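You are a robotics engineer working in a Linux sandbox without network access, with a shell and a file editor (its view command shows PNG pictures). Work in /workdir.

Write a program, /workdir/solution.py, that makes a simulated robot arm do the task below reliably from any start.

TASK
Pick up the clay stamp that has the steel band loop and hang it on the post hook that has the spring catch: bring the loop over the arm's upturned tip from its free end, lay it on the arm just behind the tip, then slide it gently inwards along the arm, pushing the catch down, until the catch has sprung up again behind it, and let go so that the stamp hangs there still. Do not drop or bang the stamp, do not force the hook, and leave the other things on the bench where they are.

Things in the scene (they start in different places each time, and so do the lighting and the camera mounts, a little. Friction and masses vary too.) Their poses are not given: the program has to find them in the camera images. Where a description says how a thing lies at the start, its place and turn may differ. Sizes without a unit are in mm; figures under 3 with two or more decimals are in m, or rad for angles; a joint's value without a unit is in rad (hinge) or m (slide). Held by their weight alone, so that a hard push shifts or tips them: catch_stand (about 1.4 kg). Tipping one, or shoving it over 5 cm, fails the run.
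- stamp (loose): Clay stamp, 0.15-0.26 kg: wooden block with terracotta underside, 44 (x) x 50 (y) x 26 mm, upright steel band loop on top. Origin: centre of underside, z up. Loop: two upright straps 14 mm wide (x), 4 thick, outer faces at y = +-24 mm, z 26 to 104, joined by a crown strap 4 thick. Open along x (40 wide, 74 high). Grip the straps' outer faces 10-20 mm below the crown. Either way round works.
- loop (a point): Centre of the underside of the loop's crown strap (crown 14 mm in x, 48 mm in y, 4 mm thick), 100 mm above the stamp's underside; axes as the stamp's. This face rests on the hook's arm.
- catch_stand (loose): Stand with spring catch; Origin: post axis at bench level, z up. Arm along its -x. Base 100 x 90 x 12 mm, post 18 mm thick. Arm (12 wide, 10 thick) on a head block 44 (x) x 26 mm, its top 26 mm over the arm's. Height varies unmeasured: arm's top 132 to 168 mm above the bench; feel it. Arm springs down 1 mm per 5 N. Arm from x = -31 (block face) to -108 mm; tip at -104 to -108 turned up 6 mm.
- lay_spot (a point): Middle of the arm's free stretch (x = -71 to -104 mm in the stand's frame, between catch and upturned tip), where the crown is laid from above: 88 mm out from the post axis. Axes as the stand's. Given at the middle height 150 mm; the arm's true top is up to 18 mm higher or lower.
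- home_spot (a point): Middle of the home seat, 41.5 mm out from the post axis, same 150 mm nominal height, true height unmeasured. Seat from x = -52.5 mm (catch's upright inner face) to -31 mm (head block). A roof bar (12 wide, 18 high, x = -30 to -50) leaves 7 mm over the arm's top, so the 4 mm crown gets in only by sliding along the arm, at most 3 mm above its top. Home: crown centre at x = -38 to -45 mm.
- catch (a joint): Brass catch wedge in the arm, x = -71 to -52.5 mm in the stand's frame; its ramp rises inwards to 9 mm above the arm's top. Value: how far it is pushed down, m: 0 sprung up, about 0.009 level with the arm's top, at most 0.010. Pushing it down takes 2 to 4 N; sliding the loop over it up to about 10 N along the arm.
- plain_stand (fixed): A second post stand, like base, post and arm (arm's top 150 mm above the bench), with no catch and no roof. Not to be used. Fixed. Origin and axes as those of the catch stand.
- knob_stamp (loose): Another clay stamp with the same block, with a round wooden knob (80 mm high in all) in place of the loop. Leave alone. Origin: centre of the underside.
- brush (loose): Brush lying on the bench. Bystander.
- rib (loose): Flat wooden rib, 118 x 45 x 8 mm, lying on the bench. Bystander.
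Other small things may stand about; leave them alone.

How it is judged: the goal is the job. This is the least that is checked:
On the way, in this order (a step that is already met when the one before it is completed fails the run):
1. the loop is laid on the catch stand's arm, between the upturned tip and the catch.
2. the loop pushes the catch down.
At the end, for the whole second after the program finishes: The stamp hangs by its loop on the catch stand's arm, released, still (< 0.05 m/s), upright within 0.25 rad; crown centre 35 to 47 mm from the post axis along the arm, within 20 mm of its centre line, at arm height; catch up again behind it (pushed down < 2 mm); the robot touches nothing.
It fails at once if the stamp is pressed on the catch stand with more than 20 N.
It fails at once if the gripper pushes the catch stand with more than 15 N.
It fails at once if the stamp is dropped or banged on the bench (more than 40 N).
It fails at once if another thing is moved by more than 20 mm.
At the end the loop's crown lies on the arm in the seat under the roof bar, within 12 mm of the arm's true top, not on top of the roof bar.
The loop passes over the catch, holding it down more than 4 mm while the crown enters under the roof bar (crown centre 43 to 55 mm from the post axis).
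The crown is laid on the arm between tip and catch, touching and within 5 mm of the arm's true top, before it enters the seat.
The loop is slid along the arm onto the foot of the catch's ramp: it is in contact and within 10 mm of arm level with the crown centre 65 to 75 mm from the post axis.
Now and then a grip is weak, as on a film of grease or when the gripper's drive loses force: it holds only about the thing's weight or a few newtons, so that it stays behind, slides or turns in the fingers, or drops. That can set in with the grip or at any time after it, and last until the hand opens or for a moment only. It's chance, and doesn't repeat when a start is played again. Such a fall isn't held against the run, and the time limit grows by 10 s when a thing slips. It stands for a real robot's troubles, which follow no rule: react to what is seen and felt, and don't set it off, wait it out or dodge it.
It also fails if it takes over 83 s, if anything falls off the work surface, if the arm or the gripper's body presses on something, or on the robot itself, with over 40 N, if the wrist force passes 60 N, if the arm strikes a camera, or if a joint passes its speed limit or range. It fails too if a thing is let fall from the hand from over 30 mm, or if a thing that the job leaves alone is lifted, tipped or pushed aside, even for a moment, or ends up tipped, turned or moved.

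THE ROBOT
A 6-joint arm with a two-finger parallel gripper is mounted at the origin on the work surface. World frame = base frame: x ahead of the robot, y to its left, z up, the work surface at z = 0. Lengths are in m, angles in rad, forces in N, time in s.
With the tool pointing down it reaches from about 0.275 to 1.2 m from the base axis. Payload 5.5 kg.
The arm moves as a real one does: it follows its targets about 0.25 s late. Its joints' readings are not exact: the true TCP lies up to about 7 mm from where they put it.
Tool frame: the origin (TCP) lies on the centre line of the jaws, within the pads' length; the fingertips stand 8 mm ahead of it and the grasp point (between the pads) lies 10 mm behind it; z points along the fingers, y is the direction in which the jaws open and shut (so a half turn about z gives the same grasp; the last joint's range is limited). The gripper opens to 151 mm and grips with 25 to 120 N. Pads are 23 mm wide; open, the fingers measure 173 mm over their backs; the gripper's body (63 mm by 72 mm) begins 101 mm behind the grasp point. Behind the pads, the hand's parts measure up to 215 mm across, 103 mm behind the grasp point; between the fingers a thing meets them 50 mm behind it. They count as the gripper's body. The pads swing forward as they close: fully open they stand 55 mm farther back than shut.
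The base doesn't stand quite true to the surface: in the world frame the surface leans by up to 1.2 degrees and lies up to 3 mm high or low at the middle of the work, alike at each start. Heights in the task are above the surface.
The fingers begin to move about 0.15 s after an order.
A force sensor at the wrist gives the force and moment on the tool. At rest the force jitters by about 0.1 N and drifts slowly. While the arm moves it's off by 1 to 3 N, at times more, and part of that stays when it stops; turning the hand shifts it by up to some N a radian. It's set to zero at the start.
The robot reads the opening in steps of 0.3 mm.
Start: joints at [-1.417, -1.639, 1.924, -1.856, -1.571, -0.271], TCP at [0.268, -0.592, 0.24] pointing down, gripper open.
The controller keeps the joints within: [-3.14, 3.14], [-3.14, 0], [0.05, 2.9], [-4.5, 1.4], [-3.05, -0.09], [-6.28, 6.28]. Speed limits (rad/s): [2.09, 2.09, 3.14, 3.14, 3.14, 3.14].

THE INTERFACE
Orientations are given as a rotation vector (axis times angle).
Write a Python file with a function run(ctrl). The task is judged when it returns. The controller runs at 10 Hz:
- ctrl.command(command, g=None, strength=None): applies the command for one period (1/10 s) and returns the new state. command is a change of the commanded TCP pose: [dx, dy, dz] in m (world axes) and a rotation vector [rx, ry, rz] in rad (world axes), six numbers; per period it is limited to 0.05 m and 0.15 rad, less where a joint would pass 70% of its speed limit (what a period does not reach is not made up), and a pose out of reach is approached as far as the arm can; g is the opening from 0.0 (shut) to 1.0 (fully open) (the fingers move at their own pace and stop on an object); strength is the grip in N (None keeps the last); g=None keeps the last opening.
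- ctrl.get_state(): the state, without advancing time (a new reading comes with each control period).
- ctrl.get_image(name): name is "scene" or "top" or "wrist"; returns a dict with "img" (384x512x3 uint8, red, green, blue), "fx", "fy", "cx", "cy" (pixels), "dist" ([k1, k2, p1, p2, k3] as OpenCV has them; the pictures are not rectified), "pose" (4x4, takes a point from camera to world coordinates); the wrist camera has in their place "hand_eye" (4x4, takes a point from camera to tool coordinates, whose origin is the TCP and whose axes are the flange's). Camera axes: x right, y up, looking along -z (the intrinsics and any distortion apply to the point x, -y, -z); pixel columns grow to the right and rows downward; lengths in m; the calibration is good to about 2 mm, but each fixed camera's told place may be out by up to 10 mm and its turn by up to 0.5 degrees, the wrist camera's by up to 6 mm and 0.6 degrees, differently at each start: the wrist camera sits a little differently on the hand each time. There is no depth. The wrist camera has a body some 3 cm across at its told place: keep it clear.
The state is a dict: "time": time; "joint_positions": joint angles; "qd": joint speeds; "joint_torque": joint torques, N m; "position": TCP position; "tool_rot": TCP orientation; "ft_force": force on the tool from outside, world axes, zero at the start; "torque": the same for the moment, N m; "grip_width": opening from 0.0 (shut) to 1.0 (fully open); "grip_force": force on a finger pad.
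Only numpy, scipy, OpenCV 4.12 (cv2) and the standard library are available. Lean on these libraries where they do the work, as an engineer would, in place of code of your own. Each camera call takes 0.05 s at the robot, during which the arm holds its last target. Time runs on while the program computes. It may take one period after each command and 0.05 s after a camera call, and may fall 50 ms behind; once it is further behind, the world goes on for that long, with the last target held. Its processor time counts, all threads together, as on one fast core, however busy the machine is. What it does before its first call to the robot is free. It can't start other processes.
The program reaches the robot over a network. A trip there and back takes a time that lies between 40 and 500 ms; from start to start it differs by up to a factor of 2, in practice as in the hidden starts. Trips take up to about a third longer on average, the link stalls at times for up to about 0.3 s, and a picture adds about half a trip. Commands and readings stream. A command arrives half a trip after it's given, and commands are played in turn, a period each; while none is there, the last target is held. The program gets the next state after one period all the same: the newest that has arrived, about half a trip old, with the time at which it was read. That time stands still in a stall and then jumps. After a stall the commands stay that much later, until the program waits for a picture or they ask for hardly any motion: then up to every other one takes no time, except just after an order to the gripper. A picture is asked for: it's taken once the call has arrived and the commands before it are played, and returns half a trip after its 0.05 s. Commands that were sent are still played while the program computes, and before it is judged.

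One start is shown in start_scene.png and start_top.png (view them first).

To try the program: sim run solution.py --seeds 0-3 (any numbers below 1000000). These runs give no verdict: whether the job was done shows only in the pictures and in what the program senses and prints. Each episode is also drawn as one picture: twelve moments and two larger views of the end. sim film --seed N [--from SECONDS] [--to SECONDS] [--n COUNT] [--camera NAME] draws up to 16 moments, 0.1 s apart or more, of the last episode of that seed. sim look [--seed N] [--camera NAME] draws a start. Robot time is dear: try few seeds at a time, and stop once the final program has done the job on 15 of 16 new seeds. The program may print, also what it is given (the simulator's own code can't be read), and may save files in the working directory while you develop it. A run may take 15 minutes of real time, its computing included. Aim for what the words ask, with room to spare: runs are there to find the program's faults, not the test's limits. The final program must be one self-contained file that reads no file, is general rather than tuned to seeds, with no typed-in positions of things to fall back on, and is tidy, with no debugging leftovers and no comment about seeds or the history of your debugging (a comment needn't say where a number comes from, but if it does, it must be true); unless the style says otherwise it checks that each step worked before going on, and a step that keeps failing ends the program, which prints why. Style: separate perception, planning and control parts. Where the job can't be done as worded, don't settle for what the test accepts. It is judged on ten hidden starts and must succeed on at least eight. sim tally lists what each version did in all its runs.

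View /workdir/start_scene.png

View /workdir/start_top.png

```bash
cd /workdir; ls -la; sim --help; sim run --help; sim film --help; sim look --help; python3 -V; nproc; python3 -c "import matplotlib; print(matplotlib.__version__)"
```

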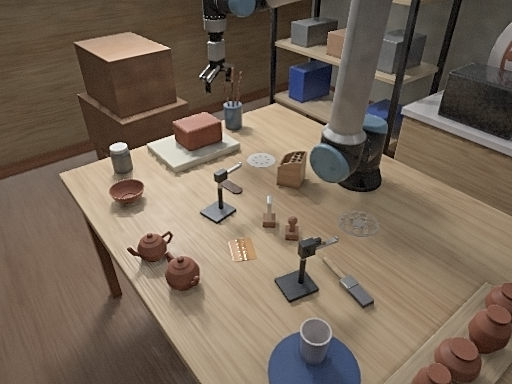

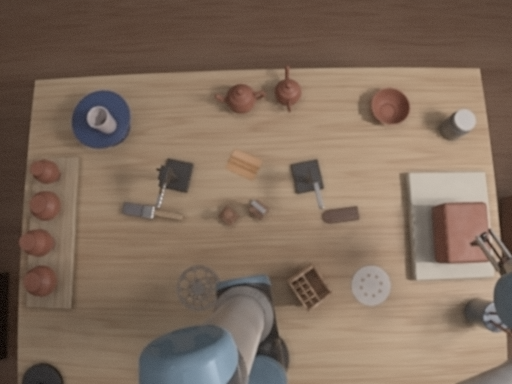

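```text
total 540
drwxr-xr-x  3 agent agent   4096 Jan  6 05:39 .
drwxr-xr-x 23 root  root    4096 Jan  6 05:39 ..
drwxr-xr-x  2 agent agent   4096 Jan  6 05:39 pics
-rw-r--r--  1 agent agent 300741 Jan  1  1970 start_scene.png
-rw-r--r--  1 agent agent 235842 Jan  1  1970 start_top.png
usage: sim [-h] {run,look,film,tally} ...

positional arguments:
  {run,look,film,tally}

options:
  -h, --help            show this help message and exit
usage: sim run [-h] [--seeds SEEDS] [--film] program

positional arguments:
  program

options:
  -h, --help     show this help message and exit
  --seeds SEEDS
  --film
usage: sim film [-h] [--seed SEED] [--from START] [--to STOP] [--n N]
                [--camera CAMERA]

options:
  -h, --help       show this help message and exit
  --seed SEED
  --from START
  --to STOP
  --n N
  --camera CAMERA
usage: sim look [-h] [--seed SEED] [--camera CAMERA]

options:
  -h, --help       show this help message and exit
  --seed SEED
  --camera CAMERA
Python 3.13.15
4
Traceback (most recent call last):
  File "<string>", line 1, in <module>
    import matplotlib; print(matplotlib.__version__)
    ^^^^^^^^^^^^^^^^^
ModuleNotFoundError: No module named 'matplotlib'
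```

```bash
cd /workdir; for s in 1 2 3; do sim look --seed $s; done; sim look --seed 1 --camera wrist; ls -la pics; sim tally
```

```text
picture: /workdir/pics/look_1.png
picture: /workdir/pics/look_2.png
picture: /workdir/pics/look_3.png
picture: /workdir/pics/look_4.png
total 1196
drwxr-xr-x 2 agent agent   4096 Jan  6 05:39 .
drwxr-xr-x 3 agent agent   4096 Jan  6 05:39 ..
-rw-r--r-- 1 agent agent 302031 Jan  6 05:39 look_1.png
-rw-r--r-- 1 agent agent 296809 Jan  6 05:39 look_2.png
-rw-r--r-- 1 agent agent 302145 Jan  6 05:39 look_3.png
-rw-r--r-- 1 agent agent 308905 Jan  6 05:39 look_4.png
no runs yet
```

View /workdir/pics/look_1.png

View /workdir/pics/look_2.png

View /workdir/pics/look_3.png

View /workdir/pics/look_4.png

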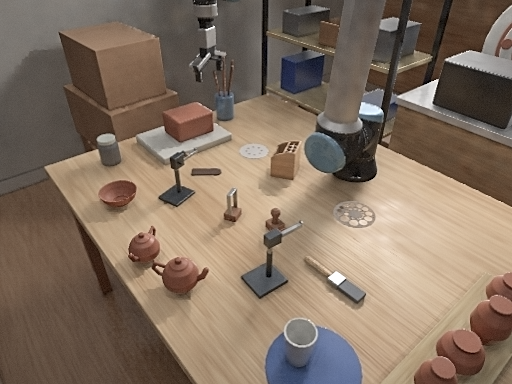

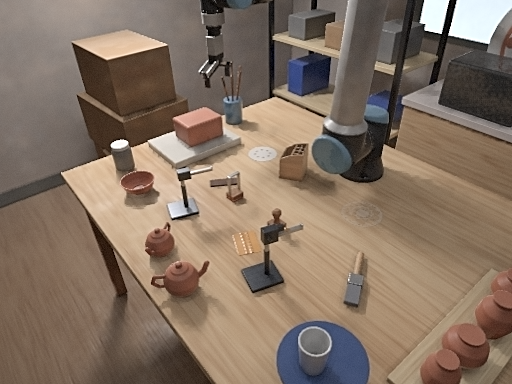

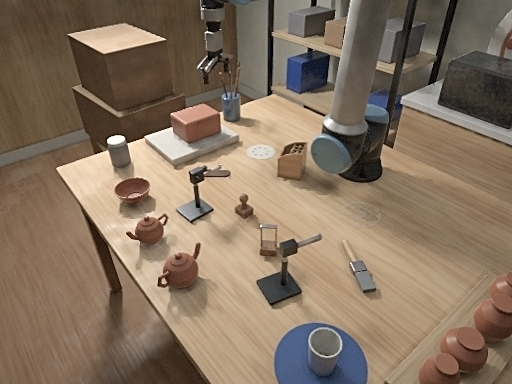

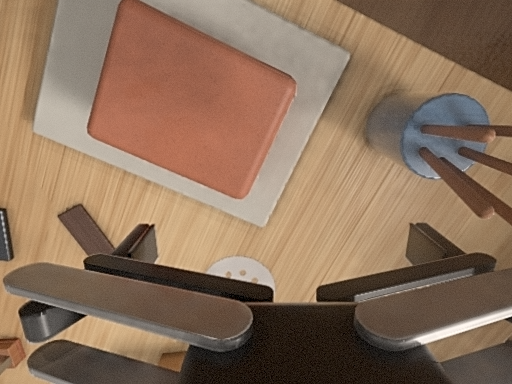

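```bash
mkdir -p /workdir/dev/data; cd /workdir; cat > dev/probe0.py <<'E'
import numpy as np, pickle, time
from scipy.spatial.transform import Rotation as R
def run(ctrl):
    np.set_printoptions(precision=4,suppress=True)
    s=ctrl.get_state(); print(s)
    out={}
    for n in ['scene','top','wrist']:
        im=ctrl.get_image(n); out[n]=im
        print(n,{k:v for k,v in im.items() if k!='img'}, ctrl.get_state()['time'])
    print(R.from_rotvec(s['tool_rot']).as_matrix())
    pickle.dump(out,open('/workdir/dev/data/p0.pkl','wb'))
E
sim run dev/probe0.py --seeds 0
```

```text
seed 0: ran (2.07 s)
  peaks (forces smoothed over 0.04 s; joint_speed as a share of its limit): {'wrist_N': 0.04, 'joint_speed': 0.0}
  printed:
    {'time': 0.0, 'joint_positions': array([-1.417 , -1.6387,  1.9242, -1.8563, -1.5708, -0.271 ]), 'qd': array([ 0.0007, -0.0002, -0.0014, -0.0004, -0.0006,  0.    ]), 'joint_torque': array([  0.97  , -41.2164, -46.9405,  -4.5086,   0.0495,   0.01  ]), 'position': array([ 0.2679, -0.5922,  0.24  ]), 'tool_rot': array([-2.6398,  1.7032,  0.    ]), 'ft_force': array([0., 0., 0.]), 'torque': array([-0.    , -0.0005,  0.0003]), 'grip_force': 0.0, 'grip_width': 0.9990716180371354}
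    scene {'fx': 385.62262751077446, 'fy': 385.62262751077446, 'cx': 257.0406197633855, 'cy': 193.65205157353626, 'dist': array([-0.0276,  0.    ,  0.    ,  0.    ,  0.    ]), 'pose': array([[-0.781 , -0.36  ,  0.5103,  1.1324],
           [ 0.6242, -0.4737,  0.6213,  0.7738],
           [ 0.0181,  0.8038,  0.5946,  0.8573],
           [ 0.    ,  0.    ,  0.    ,  1.    ]])} 0.1833
    top {'fx': 398.4649414754321, 'fy': 398.4649414754321, 'cx': 252.88412532743337, 'cy': 189.6055210447207, 'dist': array([-0.1136,  0.    ,  0.    ,  0.    ,  0.    ]), 'pose': array([[-0.01  ,  0.9864, -0.164 ,  0.3257],
           [-0.9999, -0.0081,  0.0125, -0.0083],
           [ 0.011 ,  0.1641,  0.9864,  1.2465],
           [ 0.    ,  0.    ,  0.    ,  1.    ]])} 0.4583
    wrist {'fx': 304.29426337926793, 'fy': 304.29426337926793, 'cx': 259.2511612301736, 'cy': 190.82365896022557, 'dist': array([0.0256, 0.    , 0.    , 0.    , 0.    ]), 'hand_eye': array([[ 0.0001,  0.9506,  0.3104,  0.0834],
           [ 1.    ,  0.0001, -0.0006, -0.0171],
           [-0.0006,  0.3104, -0.9506, -0.2138],
           [ 0.    ,  0.    ,  0.    ,  1.    ]])} 0.7083
    [[ 0.4122 -0.9111 -0.    ]
     [-0.9111 -0.4122  0.    ]
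     [-0.     -0.     -1.    ]]
1 run
```

```bash
cd /workdir; cat > dev/probe1.py <<'E'
import numpy as np, pickle, time, os, glob
from scipy.spatial.transform import Rotation as R
def down(yaw): return R.from_euler('z',yaw)*R.from_euler('x',np.pi)
def run(ctrl):
    np.set_printoptions(precision=4,suppress=True)
    s=ctrl.get_state()
    cur={'p':np.array(s['position']),'r':R.from_rotvec(s['tool_rot'])}
    out=[];log=[]
    def snap(n):
        im=dict(ctrl.get_image(n)); im['state']=ctrl.get_state(); im['name']=n; im['cmd']=(cur['p'].copy(),cur['r'].as_rotvec()); out.append(im)
    def move(p,yaw,g=None,v=0.3):
        p=np.array(p); dr=(down(yaw)*cur['r'].inv()).as_rotvec(); dp=p-cur['p']
        n=int(max(4,np.linalg.norm(dp)/v*15,np.linalg.norm(dr)/1.0*15))
        u=np.linspace(0,1,n+1); u=u*u*(3-2*u)
        for d in np.diff(u): log.append(ctrl.command(np.r_[dp*d,dr*d],g=g))
        cur['p']=p;cur['r']=down(yaw)
        for i in range(6): log.append(ctrl.command(np.zeros(6)))
    snap('scene');snap('top');snap('wrist')
    move([0.46,-0.2,0.26],-0.3); snap('wrist')
    move([0.44,0,0.34],0); snap('wrist')
    move([0.44,0,0.2],0,g=0.6); snap('wrist')
    move([0.46,0.2,0.26],0.3,g=0.32); snap('wrist')
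    k=len(glob.glob('/workdir/dev/data/a*.pkl'))
    print(k,hash(out[0]['fx']),out[2]['hand_eye'][:3,3],[round(o['state']['time'],2) for o in out])
    pickle.dump((out,log),open('/workdir/dev/data/a_%.3f.pkl'%out[0]['fx'],'wb'))
E
sim run dev/probe1.py --seeds 0-1; ls dev/data pics
```

```text
seed 0: ran (10.39 s)
  peaks (forces smoothed over 0.04 s; joint_speed as a share of its limit): {'wrist_N': 1.37, 'joint_speed': 0.3}
  printed:
    0 1435681293063422337 [ 0.0834 -0.0171 -0.2138] [0.18, 0.46, 0.71, 3.71, 5.58, 7.13, 9.03]
seed 1: ran (10.12 s)
  peaks (forces smoothed over 0.04 s; joint_speed as a share of its limit): {'wrist_N': 1.41, 'joint_speed': 0.3}
  printed:
    1 1435681293063422337 [ 0.0834 -0.0171 -0.2138] [0.16, 0.39, 0.62, 3.58, 5.41, 6.92, 8.78]
seed 0 drawn, picture: /workdir/pics/film_3_0.png
seed 1 drawn, picture: /workdir/pics/film_3_1.png
2 run
dev/data:
a_385.623.pkl
p0.pkl

pics:
film_3_0.png
film_3_1.png
look_1.png
look_2.png
look_3.png
look_4.png
```

```bash
cd /workdir; cat > dev/show.py <<'E'
import pickle,sys,cv2,numpy as np
np.set_printoptions(precision=4,suppress=True)
out,log=pickle.load(open(sys.argv[1],'rb'))
idx=[int(a) for a in sys.argv[2:]]
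ims=[cv2.resize(out[i]['img'][:,:,::-1],None,fx=2,fy=2,interpolation=cv2.INTER_CUBIC) for i in idx]
if len(ims)%2: ims.append(ims[0]*0)
cv2.imwrite('/workdir/dev/v.png',np.vstack([np.hstack(ims[i:i+2]) for i in range(0,len(ims),2)]))
for o in out: print(o['name'],o.get('pose'),o['state']['position'],o['cmd'][0],o['state']['grip_width'],o['state']['ft_force'])
E
python3 dev/show.py dev/data/a_385.623.pkl 3 4 5 6
```

View /workdir/dev/v.png

View /workdir/pics/film_3_0.png

```text
scene [[-0.7696 -0.3671  0.5224  1.1362]
 [ 0.6384 -0.4595  0.6175  0.7532]
 [ 0.0133  0.8087  0.588   0.8152]
 [ 0.      0.      0.      1.    ]] [ 0.2679 -0.5922  0.24  ] [ 0.2679 -0.5922  0.24  ] 0.9990716180371354 [ 0.0082  0.0854 -0.0164]
top [[-0.0197  0.9848 -0.1726  0.3035]
 [-0.9998 -0.019   0.006   0.0039]
 [ 0.0026  0.1726  0.985   1.2646]
 [ 0.      0.      0.      1.    ]] [ 0.2679 -0.5922  0.24  ] [ 0.2679 -0.5922  0.24  ] 0.9990716180371354 [-0.0202 -0.042  -0.0726]
wrist None [ 0.2679 -0.5923  0.24  ] [ 0.2679 -0.5922  0.24  ] 0.9990716180371354 [ 0.1237  0.0624 -0.1194]
wrist None [ 0.4599 -0.2001  0.26  ] [ 0.46 -0.2   0.26] 0.9990716180371354 [ 0.1408  0.6041 -0.228 ]
wrist None [ 0.44   -0.0002  0.3399] [0.44 0.   0.34] 0.9990716180371354 [0.2559 0.6683 0.1668]
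wrist None [0.44   0.     0.2002] [0.44 0.   0.2 ] 0.5994429708222813 [0.3979 0.8962 0.1138]
wrist None [0.46   0.1998 0.2599] [0.46 0.2  0.26] 0.3200729442970823 [ 0.0154  0.6262 -0.0485]
```

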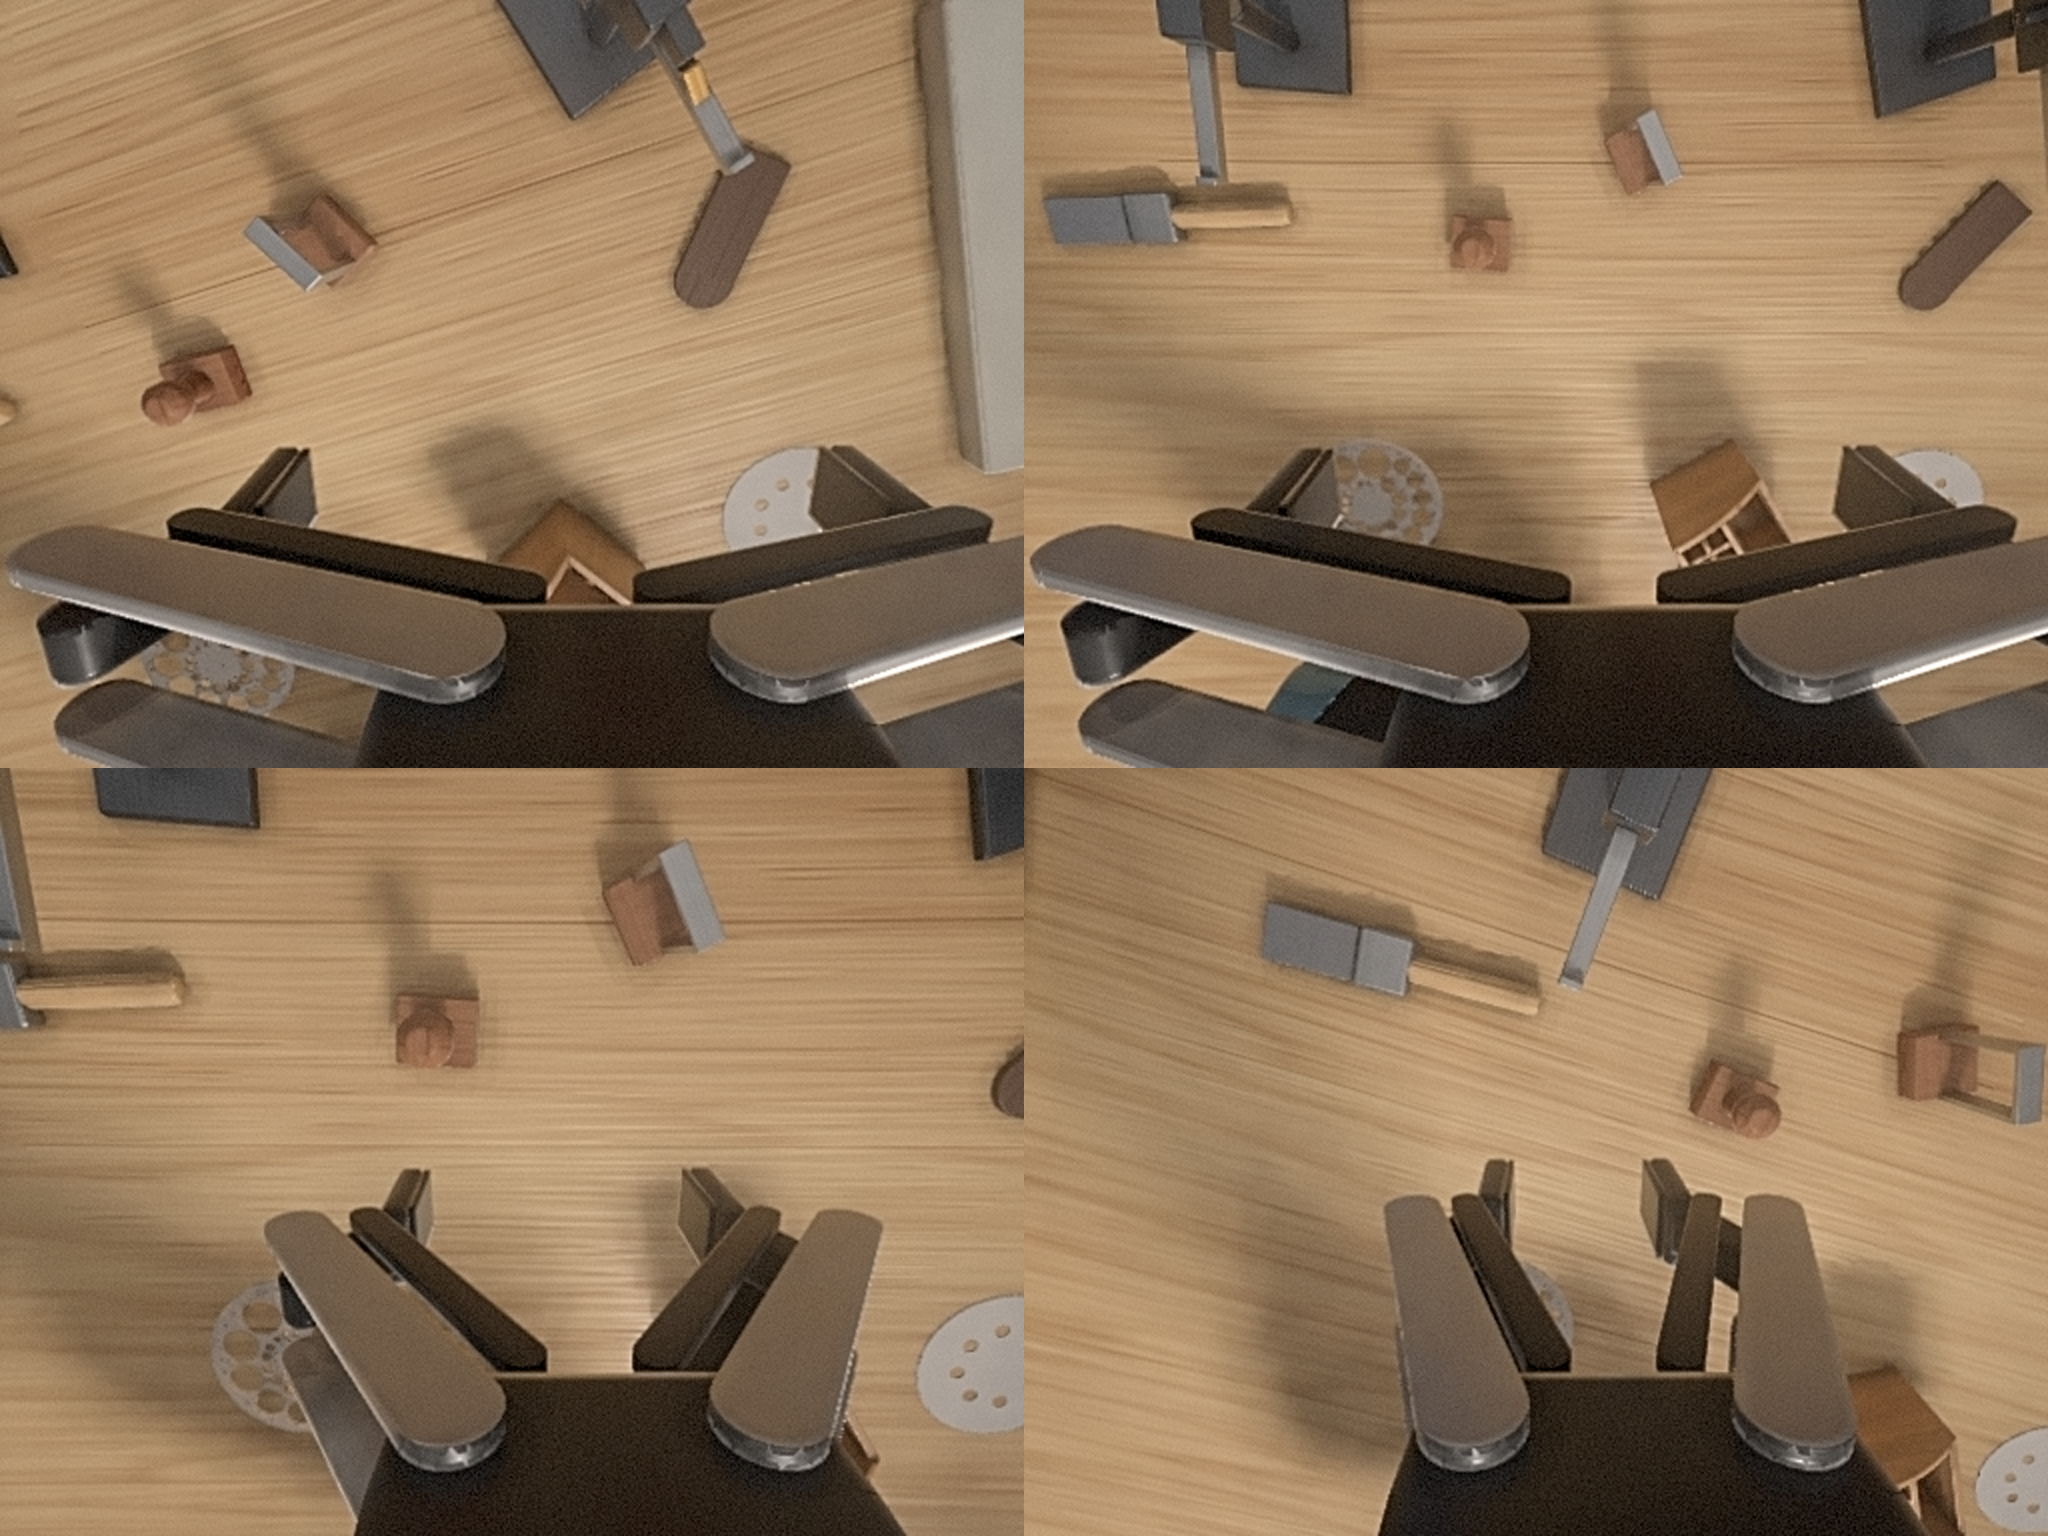

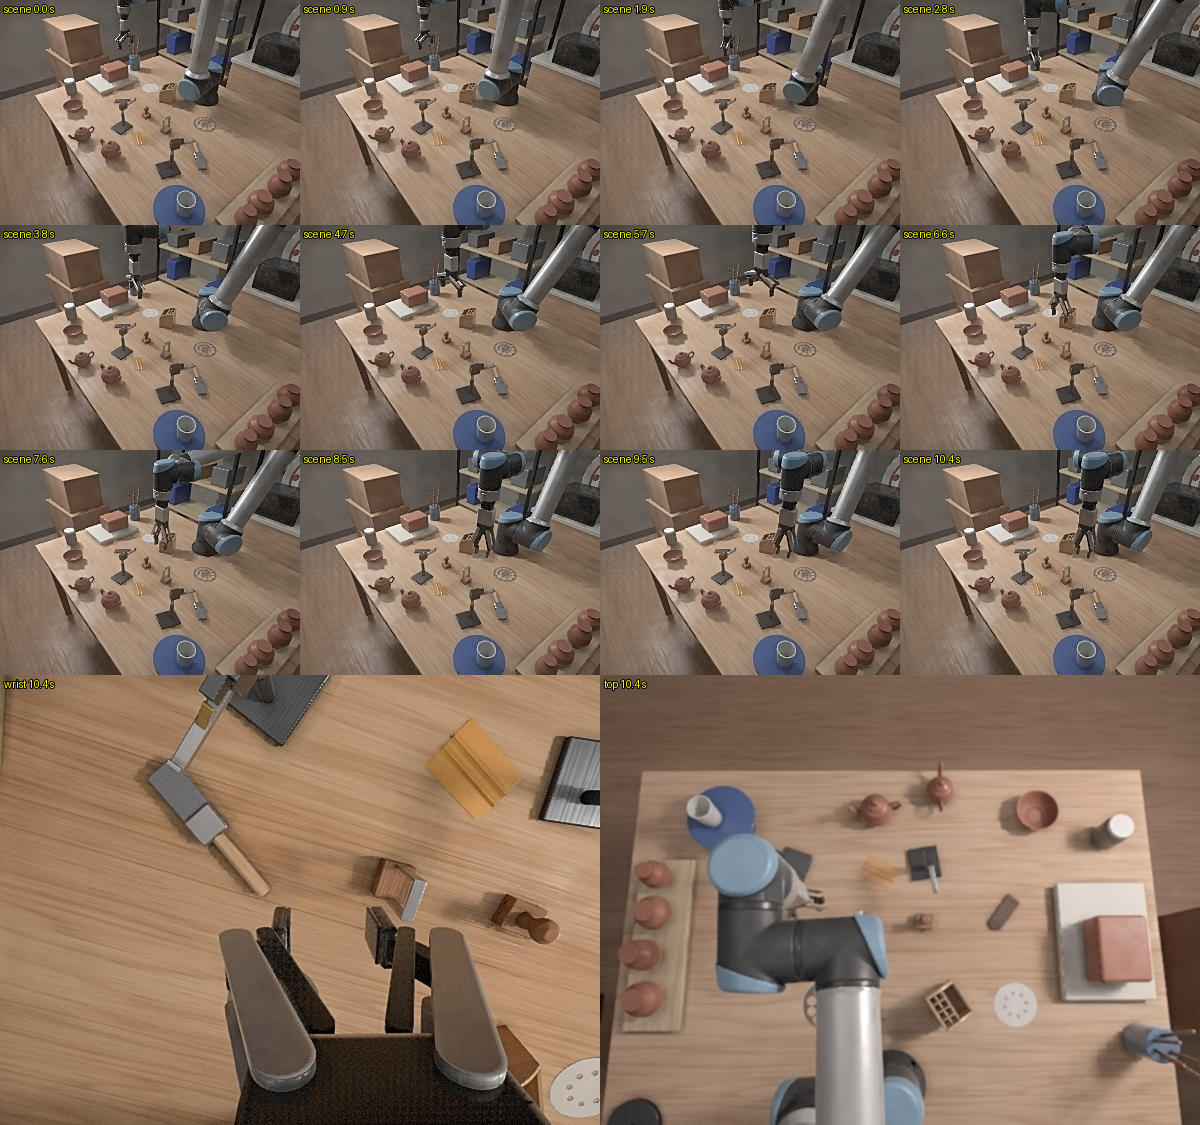

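```bash
cd /workdir; rm pics/look*; for s in $(seq 0 19); do f=$(sim look --seed $s --camera top | sed 's/picture: //'); cp $f dev/data/top_$s.png; done; python3 - <<'E'
import cv2,numpy as np
ims=[cv2.resize(cv2.imread(f'/workdir/dev/data/top_{s}.png')[90:300,110:390],None,fx=1.8,fy=1.8,interpolation=cv2.INTER_CUBIC) for s in range(20)]
cv2.imwrite('/workdir/dev/v.png',np.vstack([np.hstack(ims[i:i+4]) for i in range(0,20,4)]))
E
```

View /workdir/dev/v.png

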